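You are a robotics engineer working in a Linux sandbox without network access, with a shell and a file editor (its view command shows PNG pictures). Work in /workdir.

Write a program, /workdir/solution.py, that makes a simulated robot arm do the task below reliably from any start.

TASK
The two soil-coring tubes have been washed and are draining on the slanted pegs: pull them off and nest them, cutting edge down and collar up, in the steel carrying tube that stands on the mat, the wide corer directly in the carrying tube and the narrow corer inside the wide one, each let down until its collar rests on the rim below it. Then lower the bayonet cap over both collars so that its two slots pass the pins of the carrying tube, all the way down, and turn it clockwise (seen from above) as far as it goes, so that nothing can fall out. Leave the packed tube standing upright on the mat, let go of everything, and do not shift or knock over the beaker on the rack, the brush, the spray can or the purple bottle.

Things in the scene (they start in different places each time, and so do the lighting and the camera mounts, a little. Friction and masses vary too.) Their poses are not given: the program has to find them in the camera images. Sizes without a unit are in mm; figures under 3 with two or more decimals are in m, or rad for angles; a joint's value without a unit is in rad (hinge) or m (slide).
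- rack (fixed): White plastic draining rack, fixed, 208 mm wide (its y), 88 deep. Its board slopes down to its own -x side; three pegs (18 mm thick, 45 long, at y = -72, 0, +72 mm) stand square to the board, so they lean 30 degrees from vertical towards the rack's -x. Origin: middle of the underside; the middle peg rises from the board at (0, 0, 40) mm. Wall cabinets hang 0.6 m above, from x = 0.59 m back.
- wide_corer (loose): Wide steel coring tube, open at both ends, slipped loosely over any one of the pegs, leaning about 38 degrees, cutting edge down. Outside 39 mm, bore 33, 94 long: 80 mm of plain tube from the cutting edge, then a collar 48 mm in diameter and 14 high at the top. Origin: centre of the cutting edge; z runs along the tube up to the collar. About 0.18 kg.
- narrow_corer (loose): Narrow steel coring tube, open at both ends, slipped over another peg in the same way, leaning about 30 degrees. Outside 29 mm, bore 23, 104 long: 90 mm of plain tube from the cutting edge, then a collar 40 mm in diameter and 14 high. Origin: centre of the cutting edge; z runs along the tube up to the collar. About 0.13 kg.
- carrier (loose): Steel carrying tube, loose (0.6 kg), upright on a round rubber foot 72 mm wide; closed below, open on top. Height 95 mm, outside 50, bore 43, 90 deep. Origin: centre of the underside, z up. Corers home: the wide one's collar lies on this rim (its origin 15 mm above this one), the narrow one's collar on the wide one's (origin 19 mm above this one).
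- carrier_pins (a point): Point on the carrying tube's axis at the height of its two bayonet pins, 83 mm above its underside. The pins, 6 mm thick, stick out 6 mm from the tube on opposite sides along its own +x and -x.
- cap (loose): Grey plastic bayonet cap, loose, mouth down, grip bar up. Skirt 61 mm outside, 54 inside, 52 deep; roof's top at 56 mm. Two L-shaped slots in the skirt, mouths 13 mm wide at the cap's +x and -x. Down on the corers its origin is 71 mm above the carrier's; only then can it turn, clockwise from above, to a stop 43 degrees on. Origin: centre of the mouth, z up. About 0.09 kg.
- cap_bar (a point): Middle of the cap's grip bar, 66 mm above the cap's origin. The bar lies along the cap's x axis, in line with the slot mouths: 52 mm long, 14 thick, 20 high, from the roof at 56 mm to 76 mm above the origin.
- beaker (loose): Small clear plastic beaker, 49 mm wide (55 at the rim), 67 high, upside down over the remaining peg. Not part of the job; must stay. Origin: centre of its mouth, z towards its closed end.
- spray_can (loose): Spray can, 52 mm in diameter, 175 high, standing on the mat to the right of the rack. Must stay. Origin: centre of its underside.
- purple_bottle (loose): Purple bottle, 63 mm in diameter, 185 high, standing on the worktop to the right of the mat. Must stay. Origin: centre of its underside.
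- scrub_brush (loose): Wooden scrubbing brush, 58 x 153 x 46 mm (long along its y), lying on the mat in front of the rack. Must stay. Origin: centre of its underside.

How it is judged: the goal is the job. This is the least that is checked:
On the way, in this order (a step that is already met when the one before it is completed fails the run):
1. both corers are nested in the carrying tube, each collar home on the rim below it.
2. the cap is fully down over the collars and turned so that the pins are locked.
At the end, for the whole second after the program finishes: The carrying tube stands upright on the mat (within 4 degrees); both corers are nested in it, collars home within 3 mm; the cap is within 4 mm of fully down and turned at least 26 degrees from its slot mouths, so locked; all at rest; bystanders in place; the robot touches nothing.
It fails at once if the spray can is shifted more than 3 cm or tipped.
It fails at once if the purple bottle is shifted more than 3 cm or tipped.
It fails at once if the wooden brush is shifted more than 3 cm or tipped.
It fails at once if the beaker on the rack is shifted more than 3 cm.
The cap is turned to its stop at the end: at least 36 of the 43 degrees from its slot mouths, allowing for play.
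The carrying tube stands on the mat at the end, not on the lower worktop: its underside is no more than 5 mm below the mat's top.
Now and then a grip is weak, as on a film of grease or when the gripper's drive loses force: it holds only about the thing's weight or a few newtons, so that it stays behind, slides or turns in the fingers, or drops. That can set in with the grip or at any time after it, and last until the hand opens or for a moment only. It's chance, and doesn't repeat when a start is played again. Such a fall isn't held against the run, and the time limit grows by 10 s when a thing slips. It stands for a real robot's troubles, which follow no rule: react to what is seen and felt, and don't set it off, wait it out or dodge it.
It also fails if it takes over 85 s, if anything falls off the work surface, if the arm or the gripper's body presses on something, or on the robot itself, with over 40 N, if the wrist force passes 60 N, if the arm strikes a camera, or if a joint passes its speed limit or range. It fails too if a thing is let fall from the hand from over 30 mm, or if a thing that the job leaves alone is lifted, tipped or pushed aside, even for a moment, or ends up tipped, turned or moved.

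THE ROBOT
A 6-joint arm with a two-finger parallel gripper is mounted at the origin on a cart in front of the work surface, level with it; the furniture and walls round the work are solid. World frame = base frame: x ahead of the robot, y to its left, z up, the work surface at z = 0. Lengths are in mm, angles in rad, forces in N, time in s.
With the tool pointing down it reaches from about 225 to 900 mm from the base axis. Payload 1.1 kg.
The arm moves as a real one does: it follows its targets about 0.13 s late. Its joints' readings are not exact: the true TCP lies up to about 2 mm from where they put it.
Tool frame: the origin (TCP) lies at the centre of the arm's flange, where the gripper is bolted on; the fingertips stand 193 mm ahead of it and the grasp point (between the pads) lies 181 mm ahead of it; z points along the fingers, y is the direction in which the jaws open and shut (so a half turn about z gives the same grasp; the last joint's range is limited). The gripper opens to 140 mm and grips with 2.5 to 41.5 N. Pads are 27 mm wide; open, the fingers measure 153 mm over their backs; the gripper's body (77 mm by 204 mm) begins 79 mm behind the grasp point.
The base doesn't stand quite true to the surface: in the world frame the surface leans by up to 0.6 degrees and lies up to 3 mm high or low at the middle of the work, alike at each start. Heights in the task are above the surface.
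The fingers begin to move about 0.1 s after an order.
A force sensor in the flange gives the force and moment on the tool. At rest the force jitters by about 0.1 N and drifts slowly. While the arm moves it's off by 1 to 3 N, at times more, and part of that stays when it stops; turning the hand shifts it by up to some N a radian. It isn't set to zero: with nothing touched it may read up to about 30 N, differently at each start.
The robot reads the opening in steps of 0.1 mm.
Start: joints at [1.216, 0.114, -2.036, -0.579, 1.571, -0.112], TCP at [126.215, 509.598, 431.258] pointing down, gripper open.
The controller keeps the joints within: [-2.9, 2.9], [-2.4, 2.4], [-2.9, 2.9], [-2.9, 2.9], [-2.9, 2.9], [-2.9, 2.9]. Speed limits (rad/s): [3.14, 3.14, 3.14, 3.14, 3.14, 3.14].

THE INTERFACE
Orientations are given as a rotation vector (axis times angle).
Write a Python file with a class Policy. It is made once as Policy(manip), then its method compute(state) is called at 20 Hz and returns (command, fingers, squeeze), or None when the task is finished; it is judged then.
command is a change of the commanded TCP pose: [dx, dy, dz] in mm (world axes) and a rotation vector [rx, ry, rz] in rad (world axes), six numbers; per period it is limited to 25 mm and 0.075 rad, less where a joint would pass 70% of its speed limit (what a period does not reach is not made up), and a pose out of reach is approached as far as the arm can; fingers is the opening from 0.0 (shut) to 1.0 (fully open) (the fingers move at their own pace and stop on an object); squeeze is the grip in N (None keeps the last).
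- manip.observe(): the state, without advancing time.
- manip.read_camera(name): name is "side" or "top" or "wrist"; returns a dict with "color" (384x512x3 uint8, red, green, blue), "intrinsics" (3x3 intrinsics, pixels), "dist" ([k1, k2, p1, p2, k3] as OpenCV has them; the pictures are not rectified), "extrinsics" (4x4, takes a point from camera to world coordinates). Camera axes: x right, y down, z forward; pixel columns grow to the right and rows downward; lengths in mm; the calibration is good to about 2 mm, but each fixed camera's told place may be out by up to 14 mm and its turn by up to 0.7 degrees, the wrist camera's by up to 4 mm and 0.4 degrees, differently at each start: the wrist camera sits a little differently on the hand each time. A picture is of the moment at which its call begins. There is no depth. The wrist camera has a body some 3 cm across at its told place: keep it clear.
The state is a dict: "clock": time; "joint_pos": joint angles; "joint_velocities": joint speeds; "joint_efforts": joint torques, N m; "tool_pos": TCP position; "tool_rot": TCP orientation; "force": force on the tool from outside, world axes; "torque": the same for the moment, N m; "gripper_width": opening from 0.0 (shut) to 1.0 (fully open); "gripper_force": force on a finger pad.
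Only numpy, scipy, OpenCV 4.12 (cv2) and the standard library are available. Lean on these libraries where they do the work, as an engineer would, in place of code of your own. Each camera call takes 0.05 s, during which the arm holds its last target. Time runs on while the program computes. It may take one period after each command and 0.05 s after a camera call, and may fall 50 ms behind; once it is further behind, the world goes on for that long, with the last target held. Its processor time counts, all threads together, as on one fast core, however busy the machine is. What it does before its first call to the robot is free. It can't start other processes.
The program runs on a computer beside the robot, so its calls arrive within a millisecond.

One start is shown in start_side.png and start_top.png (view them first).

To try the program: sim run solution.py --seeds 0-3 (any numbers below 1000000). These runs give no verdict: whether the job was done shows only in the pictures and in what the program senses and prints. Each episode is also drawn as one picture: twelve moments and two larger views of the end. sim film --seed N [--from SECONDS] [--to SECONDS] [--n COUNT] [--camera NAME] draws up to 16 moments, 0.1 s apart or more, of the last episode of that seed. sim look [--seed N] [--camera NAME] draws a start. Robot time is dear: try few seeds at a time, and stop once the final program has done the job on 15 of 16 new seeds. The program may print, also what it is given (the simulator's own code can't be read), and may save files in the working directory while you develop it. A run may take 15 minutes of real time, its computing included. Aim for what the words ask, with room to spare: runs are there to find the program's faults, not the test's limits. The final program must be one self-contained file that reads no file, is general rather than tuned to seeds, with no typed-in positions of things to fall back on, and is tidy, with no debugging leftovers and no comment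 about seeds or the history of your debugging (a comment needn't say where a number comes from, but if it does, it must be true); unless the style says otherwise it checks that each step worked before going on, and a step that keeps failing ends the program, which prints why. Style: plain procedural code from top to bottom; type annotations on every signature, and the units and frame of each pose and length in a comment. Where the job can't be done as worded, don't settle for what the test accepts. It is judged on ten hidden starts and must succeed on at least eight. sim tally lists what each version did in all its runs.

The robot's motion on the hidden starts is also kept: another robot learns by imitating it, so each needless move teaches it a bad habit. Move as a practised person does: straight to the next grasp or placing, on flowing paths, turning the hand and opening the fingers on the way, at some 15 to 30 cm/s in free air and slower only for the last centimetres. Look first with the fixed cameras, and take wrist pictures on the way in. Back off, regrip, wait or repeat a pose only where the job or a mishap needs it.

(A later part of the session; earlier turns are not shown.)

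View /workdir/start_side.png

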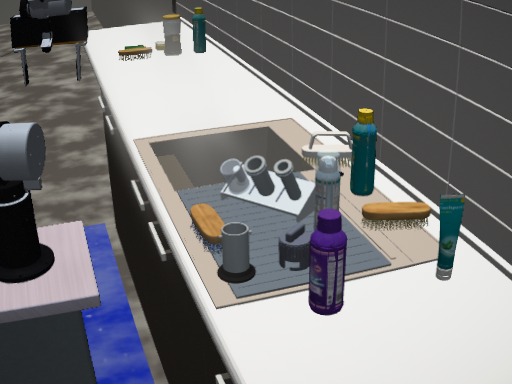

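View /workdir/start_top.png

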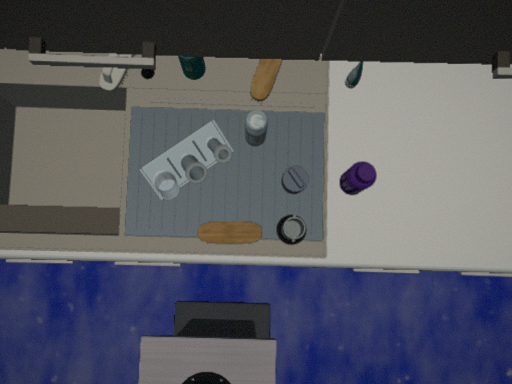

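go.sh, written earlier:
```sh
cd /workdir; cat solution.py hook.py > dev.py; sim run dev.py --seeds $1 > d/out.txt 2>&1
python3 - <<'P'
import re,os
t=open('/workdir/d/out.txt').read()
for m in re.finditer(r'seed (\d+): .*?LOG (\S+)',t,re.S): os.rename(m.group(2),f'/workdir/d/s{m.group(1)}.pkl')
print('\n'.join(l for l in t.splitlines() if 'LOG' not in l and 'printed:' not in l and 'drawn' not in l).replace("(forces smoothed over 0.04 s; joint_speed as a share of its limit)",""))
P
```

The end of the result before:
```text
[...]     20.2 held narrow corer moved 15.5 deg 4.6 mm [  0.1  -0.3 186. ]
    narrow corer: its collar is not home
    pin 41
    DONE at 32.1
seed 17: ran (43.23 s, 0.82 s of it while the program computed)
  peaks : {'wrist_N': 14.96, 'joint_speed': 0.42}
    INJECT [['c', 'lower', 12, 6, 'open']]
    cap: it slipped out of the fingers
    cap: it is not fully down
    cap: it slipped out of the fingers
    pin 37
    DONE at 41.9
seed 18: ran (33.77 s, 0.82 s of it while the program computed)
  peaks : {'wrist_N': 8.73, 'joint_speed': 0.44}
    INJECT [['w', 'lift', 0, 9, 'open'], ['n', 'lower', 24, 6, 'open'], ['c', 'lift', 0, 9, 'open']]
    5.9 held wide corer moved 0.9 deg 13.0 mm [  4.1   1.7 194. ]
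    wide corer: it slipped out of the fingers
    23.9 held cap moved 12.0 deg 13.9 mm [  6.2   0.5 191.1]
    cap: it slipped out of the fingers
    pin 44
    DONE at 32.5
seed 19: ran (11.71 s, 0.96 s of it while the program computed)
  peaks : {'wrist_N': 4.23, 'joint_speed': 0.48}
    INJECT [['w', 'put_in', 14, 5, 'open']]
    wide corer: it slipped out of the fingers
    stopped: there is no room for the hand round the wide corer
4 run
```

```bash
cd /workdir && cat -n solution.py | sed -n 1,600p
```

```bash
cd /workdir && cat -n solution.py | sed -n 600,1250p
```

```bash
cd /workdir && cat hook.py go.sh an.py; ls pics d; sim tally
```

```text
     1	"""Nest two soil corers in their carrying tube and lock the bayonet cap over them.
     2	
     3	The fixed cameras find everything roughly. The wrist camera, calibrated on the finger pads, measures
     4	each part on the way in, and then the part in the hand and its socket in one and the same picture.
     5	Every step is a generator that yields one command per control period.
     6	
     7	Conventions
     8	  Units    mm, rad, s, N.
     9	  Pose     4x4 matrix, in the world frame unless a comment says otherwise.
    10	  Part     a part's own frame has its origin at the centre of its top face (collar, rim or
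    11	           roof) and z up its axis, so the part itself lies at negative z.
    12	  Posture  six numbers for the hand: the grasp point (world, mm), the tilt from pointing
    13	           straight down (rotation vector x, y; world, rad) and the yaw of the tool's x (rad).
    14	  Edges    rows of [x, y, z, tangent x, y, z] (mm, in the frame of the thing they outline).
    15	"""
    16	from dataclasses import dataclass, field, replace
    17	from functools import cache, partial
    18	from itertools import permutations
    19	from typing import Any, Callable, Generator, Optional, Sequence
    20	
    21	import cv2
    22	import numpy as np
    23	from numpy.linalg import inv, norm
    24	from scipy.interpolate import CubicSpline
    25	from scipy.spatial.transform import Rotation
    26	
    27	Array = np.ndarray
    28	Command = tuple[Array, float, float]
    29	Steps = Generator[Command, None, Any]
    30	Outline = Callable[[Array], Array]      # eye position (own frame, mm) -> the edges seen from it
    31	
    32	# ---------------------------------------------------------------- robot and parts
    33	
    34	PERIOD = 0.05                           # s
    35	LAG = 4                                 # periods from a command to its showing in the state
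    36	MAX_STEP, MAX_TURN = 24.0, 0.072        # mm and rad per period
    37	GRASP_POINT = np.array([0.0, 0.0, 181.0])       # mm, tool frame
    38	TIP_OVERHANG = 12.0                     # mm from the grasp point on to the fingertips
    39	PAD_HALF_WIDTH = 13.5                   # mm
    40	FULL_OPENING = 140.0                    # mm
    41	FINGER_ROOM = 18.0                      # mm by which the jaws stand wider than what they pass
    42	SQUEEZE = 40.0                          # N
    43	SPEED, TURN_SPEED = 320.0, 1.25         # peaks in free air: mm/s, rad/s
    44	ACCELERATION, TURN_ACCELERATION = 1100.0, 5.0   # mm/s^2, rad/s^2
    45	YAW_RANGE = 2.65                        # rad either side of the arm's bearing that joint 6 allows
    46	HAND_BOXES = np.array([                 # low and high corners, mm, tool frame
    47	    [[-39, -102, 0], [39, 102, 102]],   # body
    48	    [[-85, -22, 45], [-39, 22, 120]],   # bracket on the body
    49	    [[55, -8, 0], [95, 32, 40]],        # wrist camera
    50	], float)
    51	BODY_MARGIN, FINGER_MARGIN = 25.0, 10.0         # mm of air wanted round the body; round fingers and load
    52	TOUCH = 4.0                             # N along the axis that counts as contact
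    53	ENTRY_SPEED = 45.0                      # mm/s wherever a part could strike a rim
    54	ATTEMPTS = 4                            # for each part
    55	UP, ACROSS = np.array([0.0, 0.0, 1.0]), np.array([0.0, 1.0, 0.0])
    56	STILL = np.zeros(6)
    57	NO_OFFSET = np.zeros((1, 3))
    58	
    59	
    60	@dataclass(frozen=True)
    61	class Part:
    62	    name: str
    63	    top_radius: float                   # mm, of the collar, rim or roof
    64	    radius: float                       # mm, outside of the tube
    65	    bore_radius: float                  # mm
    66	    length: float                       # mm, from the top face to the lower end
    67	    home: float                         # mm from the carrier's rim up to the top face when packed
    68	
    69	
    70	WIDE = Part("wide corer", 24.0, 19.5, 16.5, 94.0, 14.0)
    71	NARROW = Part("narrow corer", 20.0, 14.5, 11.5, 104.0, 28.0)
    72	CARRIER = Part("carrying tube", 25.0, 25.0, 21.5, 95.0, 0.0)
    73	CAP = Part("cap", 30.5, 30.5, 27.0, 56.0, 32.0)
    74	MAT = 7.5                               # mm, thickness of the mat
    75	COLLAR = 14.0                           # mm, height of either collar
    76	COLLAR_GRIP = 12.0                      # mm of the collar between the fingertips
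    77	SLANT = np.radians(55.0)                # between the fingers and the axis of a corer picked up lying
    78	PEG_Y = (-72.0, 0.0, 72.0)              # mm, rack frame
    79	PEG_LENGTH = 45.0                       # mm
    80	PEG_LEAN = np.radians(30.0)
    81	ON_PEG = {                              # usual cutting edge x, z (mm, rack frame) and lean (rad)
    82	    WIDE: (-4.0, 37.0, np.radians(32.0)),
    83	    NARROW: (-2.0, 38.0, np.radians(30.0)),
    84	}
    85	PIN_DEPTH, PIN_REACH = 12.0, 31.0       # mm from the carrier's rim down to its pins; from its axis to their ends
    86	BAR_THICKNESS, BAR_HEIGHT = 14.0, 20.0  # mm
    87	LOCK_TURN = np.radians(43.0)            # from the slot mouths to the stop
    88	OVERTURN = np.radians(7.0)              # the tube turns on its foot too easily for the stop to be felt
    89	LOCKED = np.radians(37.0)               # a pin seen this far along its slot is at the stop
    90	
    91	
    92	class Mishap(Exception):
    93	    """A step went wrong in a way that another try may mend."""
    94	
    95	
    96	class Failure(Exception):
    97	    """The job cannot go on."""
    98	
    99	
   100	# ---------------------------------------------------------------- geometry
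   101	
   102	def pose(position: Sequence[float] = (0, 0, 0), rotvec: Sequence[float] = (0, 0, 0)) -> Array:
   103	    """Pose from a position (mm) and a rotation vector (rad), both in the parent frame."""
   104	    result = np.eye(4)
   105	    result[:3, :3] = cv2.Rodrigues(np.array(rotvec, float))[0]
   106	    result[:3, 3] = position
   107	    return result
   108	
   109	
   110	def turn(yaw: float) -> Array:
   111	    """Pose that turns by yaw (rad) about z."""
   112	    return pose(rotvec=(0, 0, yaw))
   113	
   114	
   115	POINTING_DOWN = pose(rotvec=(np.pi, 0, 0)) @ pose(-GRASP_POINT)     # TCP in an upright frame at the grasp point
   116	
   117	
   118	def apply(frame: Array, points: Any) -> Array:
   119	    """Points (mm) given in a frame, expressed in that frame's parent."""
   120	    return np.asarray(points, float) @ frame[:3, :3].T + frame[:3, 3]
   121	
   122	
   123	def wrap(angle: float, period: float = 2 * np.pi) -> float:
   124	    """The equivalent angle (rad) nearest zero."""
   125	    return (angle + period / 2) % period - period / 2
   126	
   127	
   128	def bearing(vector: Array) -> float:
   129	    """Angle (rad) about z of a vector, from the x axis of its frame."""
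   130	    return float(np.arctan2(vector[1], vector[0]))
   131	
   132	
   133	def yaw_of(frame: Array) -> float:
   134	    """Bearing (rad) of a pose's x axis in its parent frame."""
   135	    return bearing(frame[:, 0])
   136	
   137	
   138	def swing(axis: Array) -> Array:
   139	    """Rotation vector (rad) of the shortest turn that takes +z to a unit vector."""
   140	    across = np.array([-axis[1], axis[0], 0.0])
   141	    return across / max(norm(across), 1e-9) * np.arctan2(norm(across), axis[2])
   142	
   143	
   144	def hand_pose(posture: Array) -> Array:
   145	    """World pose of the TCP for a posture."""
   146	    return pose(posture[:3], (posture[3], posture[4], 0)) @ turn(posture[5]) @ POINTING_DOWN
   147	
   148	
   149	def posture_of(hand: Array) -> Array:
   150	    """Posture for a world pose of the TCP, its yaw within half a turn of the arm's bearing."""
   151	    tilt, arm = swing(-hand[:3, 2]), bearing(hand[:, 3])
   152	    return np.r_[apply(hand, GRASP_POINT), tilt[:2], arm + wrap(yaw_of(pose(rotvec=-tilt) @ hand) - arm)]
   153	
   154	
   155	def along(direction: Array, amount: float) -> Array:
   156	    """Change of posture (mm) or velocity (mm/s) purely along a world direction."""
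   157	    return np.r_[direction * amount, 0, 0, 0]
   158	
   159	
   160	def grid(span: float, step: float, heights: Sequence[float] = (0.0,)) -> Array:
   161	    """Offsets (mm) covering +-span in x and y, at each of the heights."""
   162	    ticks = np.arange(-span, span + 1e-6, step)
   163	    return np.stack(np.meshgrid(ticks, ticks, heights), -1).reshape(-1, 3)
   164	
   165	
   166	def turned(frame: Array, axis: Array, span: float, step: float) -> list[Array]:
   167	    """A pose turned about an axis (its own frame) by each step within +-span (degrees)."""
   168	    return [frame @ pose(rotvec=axis * angle) for angle in np.radians(np.arange(-span, span + 1e-6, step))]
   169	
   170	
   171	# ---------------------------------------------------------------- outlines of the things
   172	
   173	@cache
   174	def ring(radius: float, z: float, count: int = 40) -> Array:
   175	    """Edges of a circle about the z axis (mm)."""
   176	    angle = np.linspace(0, 2 * np.pi, count, endpoint=False)
   177	    cos, sin = np.cos(angle), np.sin(angle)
   178	    return np.c_[radius * cos, radius * sin, np.full(count, z), -sin, cos, np.zeros(count)]
   179	
   180	
   181	def line(start: Sequence[float], end: Sequence[float], count: int = 8) -> Array:
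   182	    """Edges of a straight line between two points (mm)."""
   183	    run = np.subtract(end, start)
   184	    edges = np.empty((count, 6))
   185	    edges[:, :3], edges[:, 3:] = start + np.arange(count)[:, None] / (count - 1) * run, run / norm(run)
   186	    return edges
   187	
   188	
   189	def column(frame: Array, radius: float, low: float, high: float) -> Array:
   190	    """Points (mm, parent frame) over the surface of a cylinder about a pose's z axis."""
   191	    heights = np.linspace(low, high, int((high - low) / 20) + 2)
   192	    return apply(frame, np.vstack([ring(radius, z, 14)[:, :3] for z in heights] + [[0, 0, high]]))
   193	
   194	
   195	def flanks(radius: float, low: float, high: float, eye: Array, count: int = 8) -> Array:
   196	    """The two silhouette lines of a cylinder about z (mm), if the eye is beside it."""
   197	    distance = norm(eye[:2])
   198	    if distance < 1.2 * radius:
   199	        return np.zeros((0, 6))
   200	    angles = bearing(eye) + np.array([1, -1]) * np.arccos(radius / distance)
   201	    return np.vstack([line((x, y, low), (x, y, high), count)
   202	                      for x, y in zip(radius * np.cos(angles), radius * np.sin(angles))])
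   203	
   204	
   205	def facing(edges: Array, eye: Array) -> Array:
   206	    """Which points on a cylinder about z are on the eye's side of it."""
   207	    return ((eye[:2] - edges[:, :2]) * edges[:, :2]).sum(1) > 0
   208	
   209	
   210	def through(edges: Array, eye: Array, radius: float, z: float) -> Array:
   211	    """Which points the eye (mm, same frame) sees through a disc about z at that height."""
   212	    share = (z - edges[:, 2]) / (eye[2] - edges[:, 2])
   213	    crossing = edges[:, :2] + share[:, None] * (eye[:2] - edges[:, :2])
   214	    return (share > 0) & (share < 1) & (norm(crossing, axis=1) < radius)
   215	
   216	
   217	def collar_outline(corer: Part, eye: Array) -> Array:
   218	    """Top face of a collar; on the eye's side it ends at a small chamfer."""
   219	    near, far = ring(corer.top_radius - 0.5, 0), ring(corer.top_radius - 0.1, -0.7)
   220	    seen = facing(near, eye)
   221	    if eye[2] < 0.2 * norm(eye):
   222	        return near[seen]
   223	    return np.vstack([near[seen], far[~seen], ring(corer.bore_radius + 0.05, 0)])
   224	
   225	
   226	def corer_outline(corer: Part, eye: Array) -> Array:
   227	    """Collar, flanks and cutting edge, the last also as seen down the bore."""
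   228	    end, inside = ring(corer.radius, 1.5 - corer.length), ring(corer.bore_radius - 0.3, -corer.length)
   229	    tube = np.vstack([end[facing(end, eye)], flanks(corer.radius, 6 - corer.length, -COLLAR - 6, eye)])
   230	    hidden = through(tube, eye, corer.top_radius + 1, -COLLAR) | through(tube, eye, corer.top_radius + 1, 0)
   231	    edges = [collar_outline(corer, eye), tube[~hidden], inside[through(inside, eye, corer.bore_radius - 1, 0)]]
   232	    if eye[2] < norm(eye[:2]):
   233	        edges.append(flanks(corer.top_radius, 2 - COLLAR, -2, eye, 4))
   234	    return np.vstack(edges)
   235	
   236	
   237	def carrier_outline(empty: bool, eye: Array) -> Array:
   238	    """Foot and flanks of the carrying tube, and as much of its rim as the corers leave in view."""
   239	    foot = np.vstack([ring(35.4, -CARRIER.length, 50), ring(CARRIER.radius, -79.0)])
   240	    low = np.vstack([foot[facing(foot, eye)], flanks(CARRIER.radius, -60, -20, eye, 6)])
   241	    low = low[~through(low, eye, CARRIER.radius + 1, 0)]
   242	    rim = ring(CARRIER.radius - 0.4, 0)
   243	    return np.vstack([low, rim, ring(CARRIER.bore_radius, 0)] if empty else [low, rim[facing(rim, eye)]])
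   244	
   245	
   246	def stack_outline(corer: Part, offset: Array, eye: Array) -> Array:
   247	    """The carrying tube with the topmost collar in it, at an offset (mm, the tube's frame)."""
   248	    return np.vstack([carrier_outline(False, eye), collar_outline(corer, eye - offset) + np.r_[offset, 0, 0, 0]])
   249	
   250	
   251	def pin_outline(eye: Array) -> Array:
   252	    """Sides and ends of the two bayonet pins, in the carrier's frame."""
   253	    pin = np.vstack([line((26.5, y, -PIN_DEPTH), (PIN_REACH - 1, y, -PIN_DEPTH), 4) for y in (-3, 3)]
   254	                    + [line((PIN_REACH, -1.5, 1 - PIN_DEPTH), (PIN_REACH, 1.5, 1 - PIN_DEPTH), 3)])
   255	    pins = np.vstack([pin, pin * [-1, -1, 1, 1, 1, 1]])
   256	    return pins[~(through(pins, eye, CARRIER.radius, 0) | through(pins, eye, WIDE.top_radius, COLLAR))]
   257	
   258	
   259	def cap_outline(eye: Array) -> Array:
   260	    """Roof, mouth (but for the slots) and grip bar of the cap; the bar's edges are rounded."""
   261	    roof, mouth = ring(CAP.radius - 0.8, 0), ring(CAP.radius, -CAP.length, 60)
   262	    behind_bar = (np.abs((roof[:, :2] + (eye[:2] - roof[:, :2]) * 15 / max(eye[2], 1))) < [28, 10]).all(1)
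   263	    half = BAR_THICKNESS / 2
   264	    heights = [3.0 if eye[1] * side > 3 * half else BAR_HEIGHT - 4 for side in (-1, 1)]
   265	    bar = [line((-19, side * half, z), (19, side * half, z), 12) for side, z in zip((-1, 1), heights)]
   266	    slotted = (np.degrees(np.arctan2(mouth[:, 1], mouth[:, 0])) + 15) % 180 < 66
   267	    return np.vstack([roof[~behind_bar], mouth[facing(mouth, eye) & ~slotted], *bar])
   268	
   269	
   270	def rack_outline(eye: Array) -> Array:
   271	    """Border and drain slots of the sloping board, in the rack's frame."""
   272	    strokes = [((x, -104), (x, 104), 36) for x in (-44, 44)]
   273	    strokes += [((-40, y), (40, y), 18) for y in (-104, 104)]
< truncated lines 274-364 >
...the same for either sense of an edge."""
   365	    return np.column_stack([normals[:, 0] ** 2 - normals[:, 1] ** 2, 2 * normals[:, 0] * normals[:, 1]])
   366	
   367	
   368	def votes(view: View, outline: Outline, frame: Array, offsets: Array) -> tuple[Array, Array]:
   369	    """Per offset (mm, the view's frame) and outline point: how well the picture's edge matches, and if it is seen."""
   370	    points, _, normals = trace(view, outline, frame)
   371	    pixels = project(view, apply(frame, points) + offsets[:, None])
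   372	    seen = sample(view.hidden, pixels, 1) == 0
   373	    return (sample(view.grain, pixels) * doubled(normals)).sum(2) * seen, seen
   374	
   375	
   376	def agreement(view: View, outline: Outline, frame: Array) -> float:
   377	    """How well (0 to 1) the picture bears out an outline at a pose in the view's frame."""
   378	    match, seen = votes(view, outline, frame, NO_OFFSET)
   379	    return float(match.sum() / max(seen.sum(), 0.4 * seen.size, 1))
   380	
   381	
   382	def locate(views: Sequence[View], outline: Outline, guesses: Sequence[Array], offsets: Array = NO_OFFSET) -> Array:
   383	    """Of the guessed poses, each moved by each offset (mm; all in the views' frame), the one best borne out."""
   384	    evidence = np.zeros((len(guesses), len(offsets)))
   385	    for row, guess in zip(evidence, guesses):
   386	        for view in views:
   387	            match, seen = votes(view, outline, guess, offsets)
   388	            row += (match - 0.25 * seen).sum(1)
   389	    guess, offset = np.unravel_index(evidence.argmax(), evidence.shape)
   390	    return pose(offsets[offset]) @ guesses[guess]
   391	
   392	
   393	def nearest_edges(view: View, pixels: Array, normals: Array, reach: float) -> tuple[Array, Array]:
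   394	    """Distance (pixels) along each normal to the likeliest edge within reach, and a weight for it."""
   395	    steps = np.arange(-reach - 1.5, reach + 1.51, 0.5)
   396	    profile = sample(view.image, pixels[:, None] + steps[:, None] * normals[:, None])
   397	    slope = norm(profile[:, 4:] - profile[:, :-4], axis=2)
   398	    before, peak, after = slope[:, :-2], slope[:, 1:-1], slope[:, 2:]
   399	    steps = steps[3:-3]
   400	    merit = ((peak >= before) & (peak > after)) * np.sqrt(peak) * np.exp(-0.5 * (steps / reach) ** 2)
   401	    best = np.arange(len(pixels)), merit.argmax(1)
   402	    bend = np.minimum(before[best] - 2 * peak[best] + after[best], -1e-6)
   403	    distance = steps[best[1]] + np.clip(0.25 * (before[best] - after[best]) / bend, -0.25, 0.25)
   404	    seen = sample(view.hidden, pixels[None], 1)[0] == 0
   405	    return distance, np.clip((peak[best] - 3) / 12, 0, 1) * (merit[best] > 0) * seen
   406	
   407	
   408	def fit(views: Sequence[View], outline: Outline, guess: Array, doubt: Sequence[float]) -> Array:
   409	    """Pose (the views' frame) that lays an outline on the pictures' edges, by robust Gauss-Newton.
   410	
   411	    doubt is how far the guess may be out: mm along, then degrees about, the thing's own axes.
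   412	    """
   413	    scale = np.r_[doubt[:3], np.radians(doubt[3:])]
   414	    change = np.zeros(6)                # in units of the doubt
   415	    nudges = [pose(row[:3], row[3:]) for row in np.eye(6) * 1e-4]
   416	    for reach in (4.0, 3.0, 2.0, 2.0, 1.5):     # pixels
   417	        frame = guess @ pose(*np.split(change * scale, 2))
   418	        rows, targets = [np.eye(6)], [-change]
   419	        for view in views:
   420	            points, pixels, normals = trace(view, outline, frame)
   421	            distance, weight = nearest_edges(view, pixels, normals, reach)
   422	            weight = np.sqrt(weight / (1 + (2.5 * distance / reach) ** 2)) / EDGE_DOUBT
   423	            moved = project(view, np.stack([apply(frame @ nudge, points) for nudge in nudges]))
   424	            rows.append(((moved - pixels) * normals).sum(2).T / 1e-4 * scale * weight[:, None])
   425	            targets.append(distance * weight)
   426	        change += np.linalg.lstsq(np.vstack(rows), np.concatenate(targets), rcond=None)[0]
   427	    return guess @ pose(*np.split(change * scale, 2))
   428	
   429	
   430	# ---------------------------------------------------------------- finding things with the fixed cameras
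   431	
   432	PLAN_STEP = 2.5                         # mm per cell of a plan view
   433	PLAN = np.stack(np.meshgrid(            # cell centres (mm, world) over the work surface within reach
   434	    np.arange(280.0, 720.0, PLAN_STEP), np.arange(-500.0, 400.0, PLAN_STEP), indexing="ij"), -1)
   435	CAP_LAYERS = {                          # level edges by height (mm, world)
   436	    MAT + CAP.length: ring(CAP.radius, 0),
   437	    MAT + CAP.length + 15: np.vstack([line((-22, y, 0), (22, y, 0), 16) for y in (-7, 7)]),
   438	}
   439	
   440	
   441	@dataclass
   442	class Scene:
   443	    poses: dict[Part, Array]            # world pose of each part
   444	    bystanders: list[Array]             # points on things that must stay (mm, world)
   445	    top: View                           # the first view from above
   446	    measured: set[Part] = field(default_factory=set)    # parts that the wrist camera has measured
   447	    packed: list[Part] = field(default_factory=list)    # corers seen to be home
   448	    pin_views: list[View] = field(default_factory=list)
   449	
   450	
   451	def plan_pixels(view: View, z: float) -> Array:
   452	    """Pixel of each cell of the plan at height z (mm, world)."""
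   453	    to_camera = inv(view.eye)[:3]
   454	    homography = view.intrinsics @ np.c_[to_camera[:, :2], to_camera[:, 2] * z + to_camera[:, 3]]
   455	    return cv2.perspectiveTransform(PLAN, homography)
   456	
   457	
   458	def scan(view: View, layers: dict[float, Array], yaws: Sequence[float], free: Array) -> tuple[Array, float]:
   459	    """Best world pose (at z = 0) and score, over free cells and yaws (degrees), for level edges at heights (mm)."""
   460	    fields = {z: cv2.split(sample(view.grain, plan_pixels(view, z))) for z in layers}
   461	    best, best_score = np.eye(4), 0.0
   462	    for yaw in np.radians(yaws):
   463	        scores = np.zeros(PLAN.shape[:2], np.float32)
   464	        for z, edges in layers.items():
   465	            normals = trace(view, lambda eye: edges, pose((*PLAN.mean((0, 1)), 0), (0, 0, yaw)))[2]
   466	            cells = (apply(turn(yaw), edges[:, :3])[:, :2] / PLAN_STEP).round().astype(int)
   467	            half = np.abs(cells).max()
   468	            for channel, weights in zip(fields[z], doubled(normals).T):
   469	                kernel = np.zeros((2 * half + 1, 2 * half + 1), np.float32)
   470	                np.add.at(kernel, tuple((cells + half).T), weights)
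   471	                scores += cv2.filter2D(channel, -1, kernel, borderType=cv2.BORDER_CONSTANT)
   472	        scores *= free / sum(len(edges) for edges in layers.values())
   473	        if scores.max() > best_score:
   474	            cell = np.unravel_index(scores.argmax(), scores.shape)
   475	            best, best_score = pose((*PLAN[cell], 0), (0, 0, yaw)), float(scores.max())
   476	    return best, best_score
   477	
   478	
   479	def away_from(frame: Array, distance: float) -> Array:
   480	    """The cells of the plan further than a distance (mm) from a world pose."""
   481	    return norm(PLAN - frame[:2, 3], axis=2) > distance
   482	
   483	
   484	def on_peg(rack: Array, corer: Part, y: float) -> Array:
   485	    """World pose of a corer on the peg at y (mm, rack frame), given the rack's world pose."""
   486	    x, z, lean = ON_PEG[corer]
   487	    return rack @ pose((x, y, z), (0, -lean, 0)) @ pose((0, 0, corer.length))
   488	
   489	
   490	def peg_order(top: View, side: View, rack: Array) -> tuple[float, ...]:
   491	    """y (mm, rack frame) of the pegs with the wide corer, the narrow corer and the beaker; rack is a world pose."""
   492	    from_side = locate([side], rack_outline, [rack], grid(36, 3) @ side.eye[:3, :3].T)
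   493	    from_side = fit([side], rack_outline, from_side, (6, 6, 6, 1, 1, 4))
   494	    score = {(corer, y): sum(agreement(view, outline_of(corer),
   495	                                       locate([view], outline_of(corer), [on_peg(seen, corer, y)], grid(4, 1)))
   496	                             for view, seen in ((top, rack), (side, from_side)))
   497	             for corer in (WIDE, NARROW) for y in PEG_Y}
   498	    return max(permutations(PEG_Y), key=lambda order: score[WIDE, order[0]] + score[NARROW, order[1]])
   499	
   500	
   501	def survey(top: View, side: View) -> Scene:
   502	    """Find everything roughly, the most distinct things first so that they can be ruled out for the rest."""
   503	    def find(name: str, layers: dict[float, Array], yaws: Sequence[float], cells: Array) -> Array:
   504	        found, score = scan(top, layers, yaws, cells)
   505	        if score < 0.25:
   506	            raise Failure(f"the top camera does not show the {name}")
   507	        return found
   508	
   509	    def colours(z: float, cells: int) -> Sequence[Array]:
   510	        return cv2.split(cv2.blur(sample(top.image, plan_pixels(top, z)), (cells, cells)))
   511	
   512	    mat = pose((0, 0, MAT))
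   513	    red, green, blue = colours(100, 21)
   514	    purple = np.minimum(red, blue) - green
   515	    bottle = find("purple bottle", {0: ring(31.5, 0), 130: ring(31.5, 0), 185: ring(20, 0)}, [0],
   516	                  purple > 0.7 * purple.max())
   517	    free = away_from(bottle, 65)
   518	    carrier = mat @ find(CARRIER.name, {
   519	        MAT: ring(36, 0), MAT + CARRIER.length: np.vstack([ring(25, 0), ring(21.5, 0)])}, [0], free)
   520	    free &= away_from(carrier, 60)
   521	    rack = mat @ find("rack", {MAT + 40: rack_outline(UP)}, range(-88, 90, 4), free)
   522	    rack = fit([top], rack_outline, rack, (8, 8, 0, 0, 0, 6))
   523	    free &= (np.abs((PLAN - rack[:2, 3]) @ rack[:2, :2] - [-15, 0]) > [80, 125]).any(2)
   524	    blue = colours(170, 9)[2]
   525	    can = mat @ find("spray can", {MAT: ring(26, 0), 140: ring(26, 0), 178: ring(22, 0)}, [0],
   526	                     free & (blue > 1.15 * cv2.medianBlur(blue.astype(np.uint8), 61)))
   527	    cap = mat @ find(CAP.name, CAP_LAYERS, range(-90, 90, 12), free & away_from(can, 55))
   528	    red, green, blue = colours(MAT + 46, 3)
   529	    wood = ((red - blue) / (red + blue + 1))[::4, ::4]
   530	    brushes = PLAN[::4, ::4][wood > (np.median(wood) + wood.max()) / 2]
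   531	
   532	    wide_y, narrow_y, beaker_y = peg_order(top, side, rack)
   533	    poses = {WIDE: on_peg(rack, WIDE, wide_y), NARROW: on_peg(rack, NARROW, narrow_y),
   534	             CARRIER: carrier @ pose((0, 0, CARRIER.length)), CAP: cap @ pose((0, 0, CAP.length))}
   535	    bystanders = [column(bottle, 31.5, 0, 150), column(bottle, 21, 150, 185), column(can, 26, 0, 175),
   536	                  np.c_[brushes, np.full(len(brushes), MAT + 46)], apply(rack, rack_outline(UP)[::4, :3]),
   537	                  column(rack @ pose((0, beaker_y, 40), (0, -PEG_LEAN - 0.1, 0)), 29, 0, 70)]
   538	    return Scene(poses, bystanders, top)
   539	
   540	
   541	def shift_scene(scene: Scene, offset: Array) -> None:
   542	    """Move the top camera and all it found by an offset (mm, world), which takes out that camera's own error."""
   543	    scene.poses = {part: pose(offset) @ frame for part, frame in scene.poses.items()}
   544	    scene.bystanders = [points + offset for points in scene.bystanders]
   545	    scene.top.eye = pose(offset) @ scene.top.eye
   546	
   547	
   548	def find_fallen(scene: Scene, part: Part, top: View) -> Array:
   549	    """World pose of a dropped part, sought where a new view from above differs from the first."""
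   550	    top = replace(top, eye=scene.top.eye)
   551	    change = norm(top.image * np.median(scene.top.image / (top.image + 1)) - scene.top.image, axis=2)
   552	    change = cv2.blur(sample(change, plan_pixels(top, MAT + 30)), (13, 13))
   553	    free = (change > 1.6 * np.median(change)) & away_from(scene.poses[CARRIER], 50)
   554	    if part is CAP:
   555	        found, score = scan(top, CAP_LAYERS, range(-90, 90, 12), free)
   556	        options = [(score, found @ pose((0, 0, MAT + CAP.length)))]
   557	    else:
   558	        half = part.length / 2
   559	        lying = [line((3 - half, y, 0), (half - COLLAR - 2, y, 0), 24) for y in (-part.radius, part.radius)]
   560	        lying += [line((half - COLLAR + 2, y, 0), (half - 2, y, 0), 8) for y in (-part.top_radius, part.top_radius)]
   561	        lying += [line((x, -r, 0), (x, r, 0), 12) for x, r in ((-half, part.radius - 3), (half, part.top_radius - 3))]
   562	        found, score = scan(top, {MAT + part.radius: np.vstack(lying)}, range(0, 360, 6), free)
   563	        droop = (part.top_radius - part.radius) / (part.length - COLLAR)        # rad
   564	        options = [(score, found @ pose((half, 0, MAT + part.top_radius), (0, np.pi / 2 - droop, 0)))]
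   565	        found, score = scan(top, {MAT + part.length: collar_outline(part, UP)}, [0], free)
   566	        options.append((score - 0.1, found @ pose((0, 0, MAT + part.length))))
   567	    before = locate([top], outline_of(part), [scene.poses[part]], grid(6, 1.5))
   568	    score, found = max(options + [(agreement(top, outline_of(part), before) - 0.05, before)], key=lambda entry: entry[0])
   569	    if score < 0.3:
   570	        raise Failure(f"the {part.name} has fallen where it cannot be seen or picked up")
   571	    return found
   572	
   573	
   574	# ---------------------------------------------------------------- the robot and its motion
   575	
   576	@dataclass
   577	class Robot:
   578	    manip: Any
   579	    state: dict
   580	    posture: Array                      # as last commanded
   581	    clock: float                        # s, time of the last command
   582	    velocity: Array = field(default_factory=lambda: STILL)          # of the posture, per s
   583	    opening: float = FULL_OPENING       # mm, as commanded
   584	    grip_width: Optional[float] = None  # mm between the pads while something is held
   585	    held: Array = field(default_factory=lambda: np.eye(4))          # pose of what is held, tool frame
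   586	    camera_fix: Array = field(default_factory=lambda: np.eye(4))    # tool frame: told to true camera pose
   587	
   588	
   589	def measured_hand(state: dict) -> Array:
   590	    """World pose of the TCP as the joints report it."""
   591	    return pose(state["tool_pos"], state["tool_rot"])
   592	
   593	
   594	def jaw_gap(state: dict) -> float:
   595	    """Measured opening of the fingers (mm)."""
   596	    return state["gripper_width"] * FULL_OPENING
   597	
   598	
   599	def command(robot: Robot, posture: Array) -> Steps:
   600	    """Spend one period going to a posture, and make sure that the load is still in the hand."""
```

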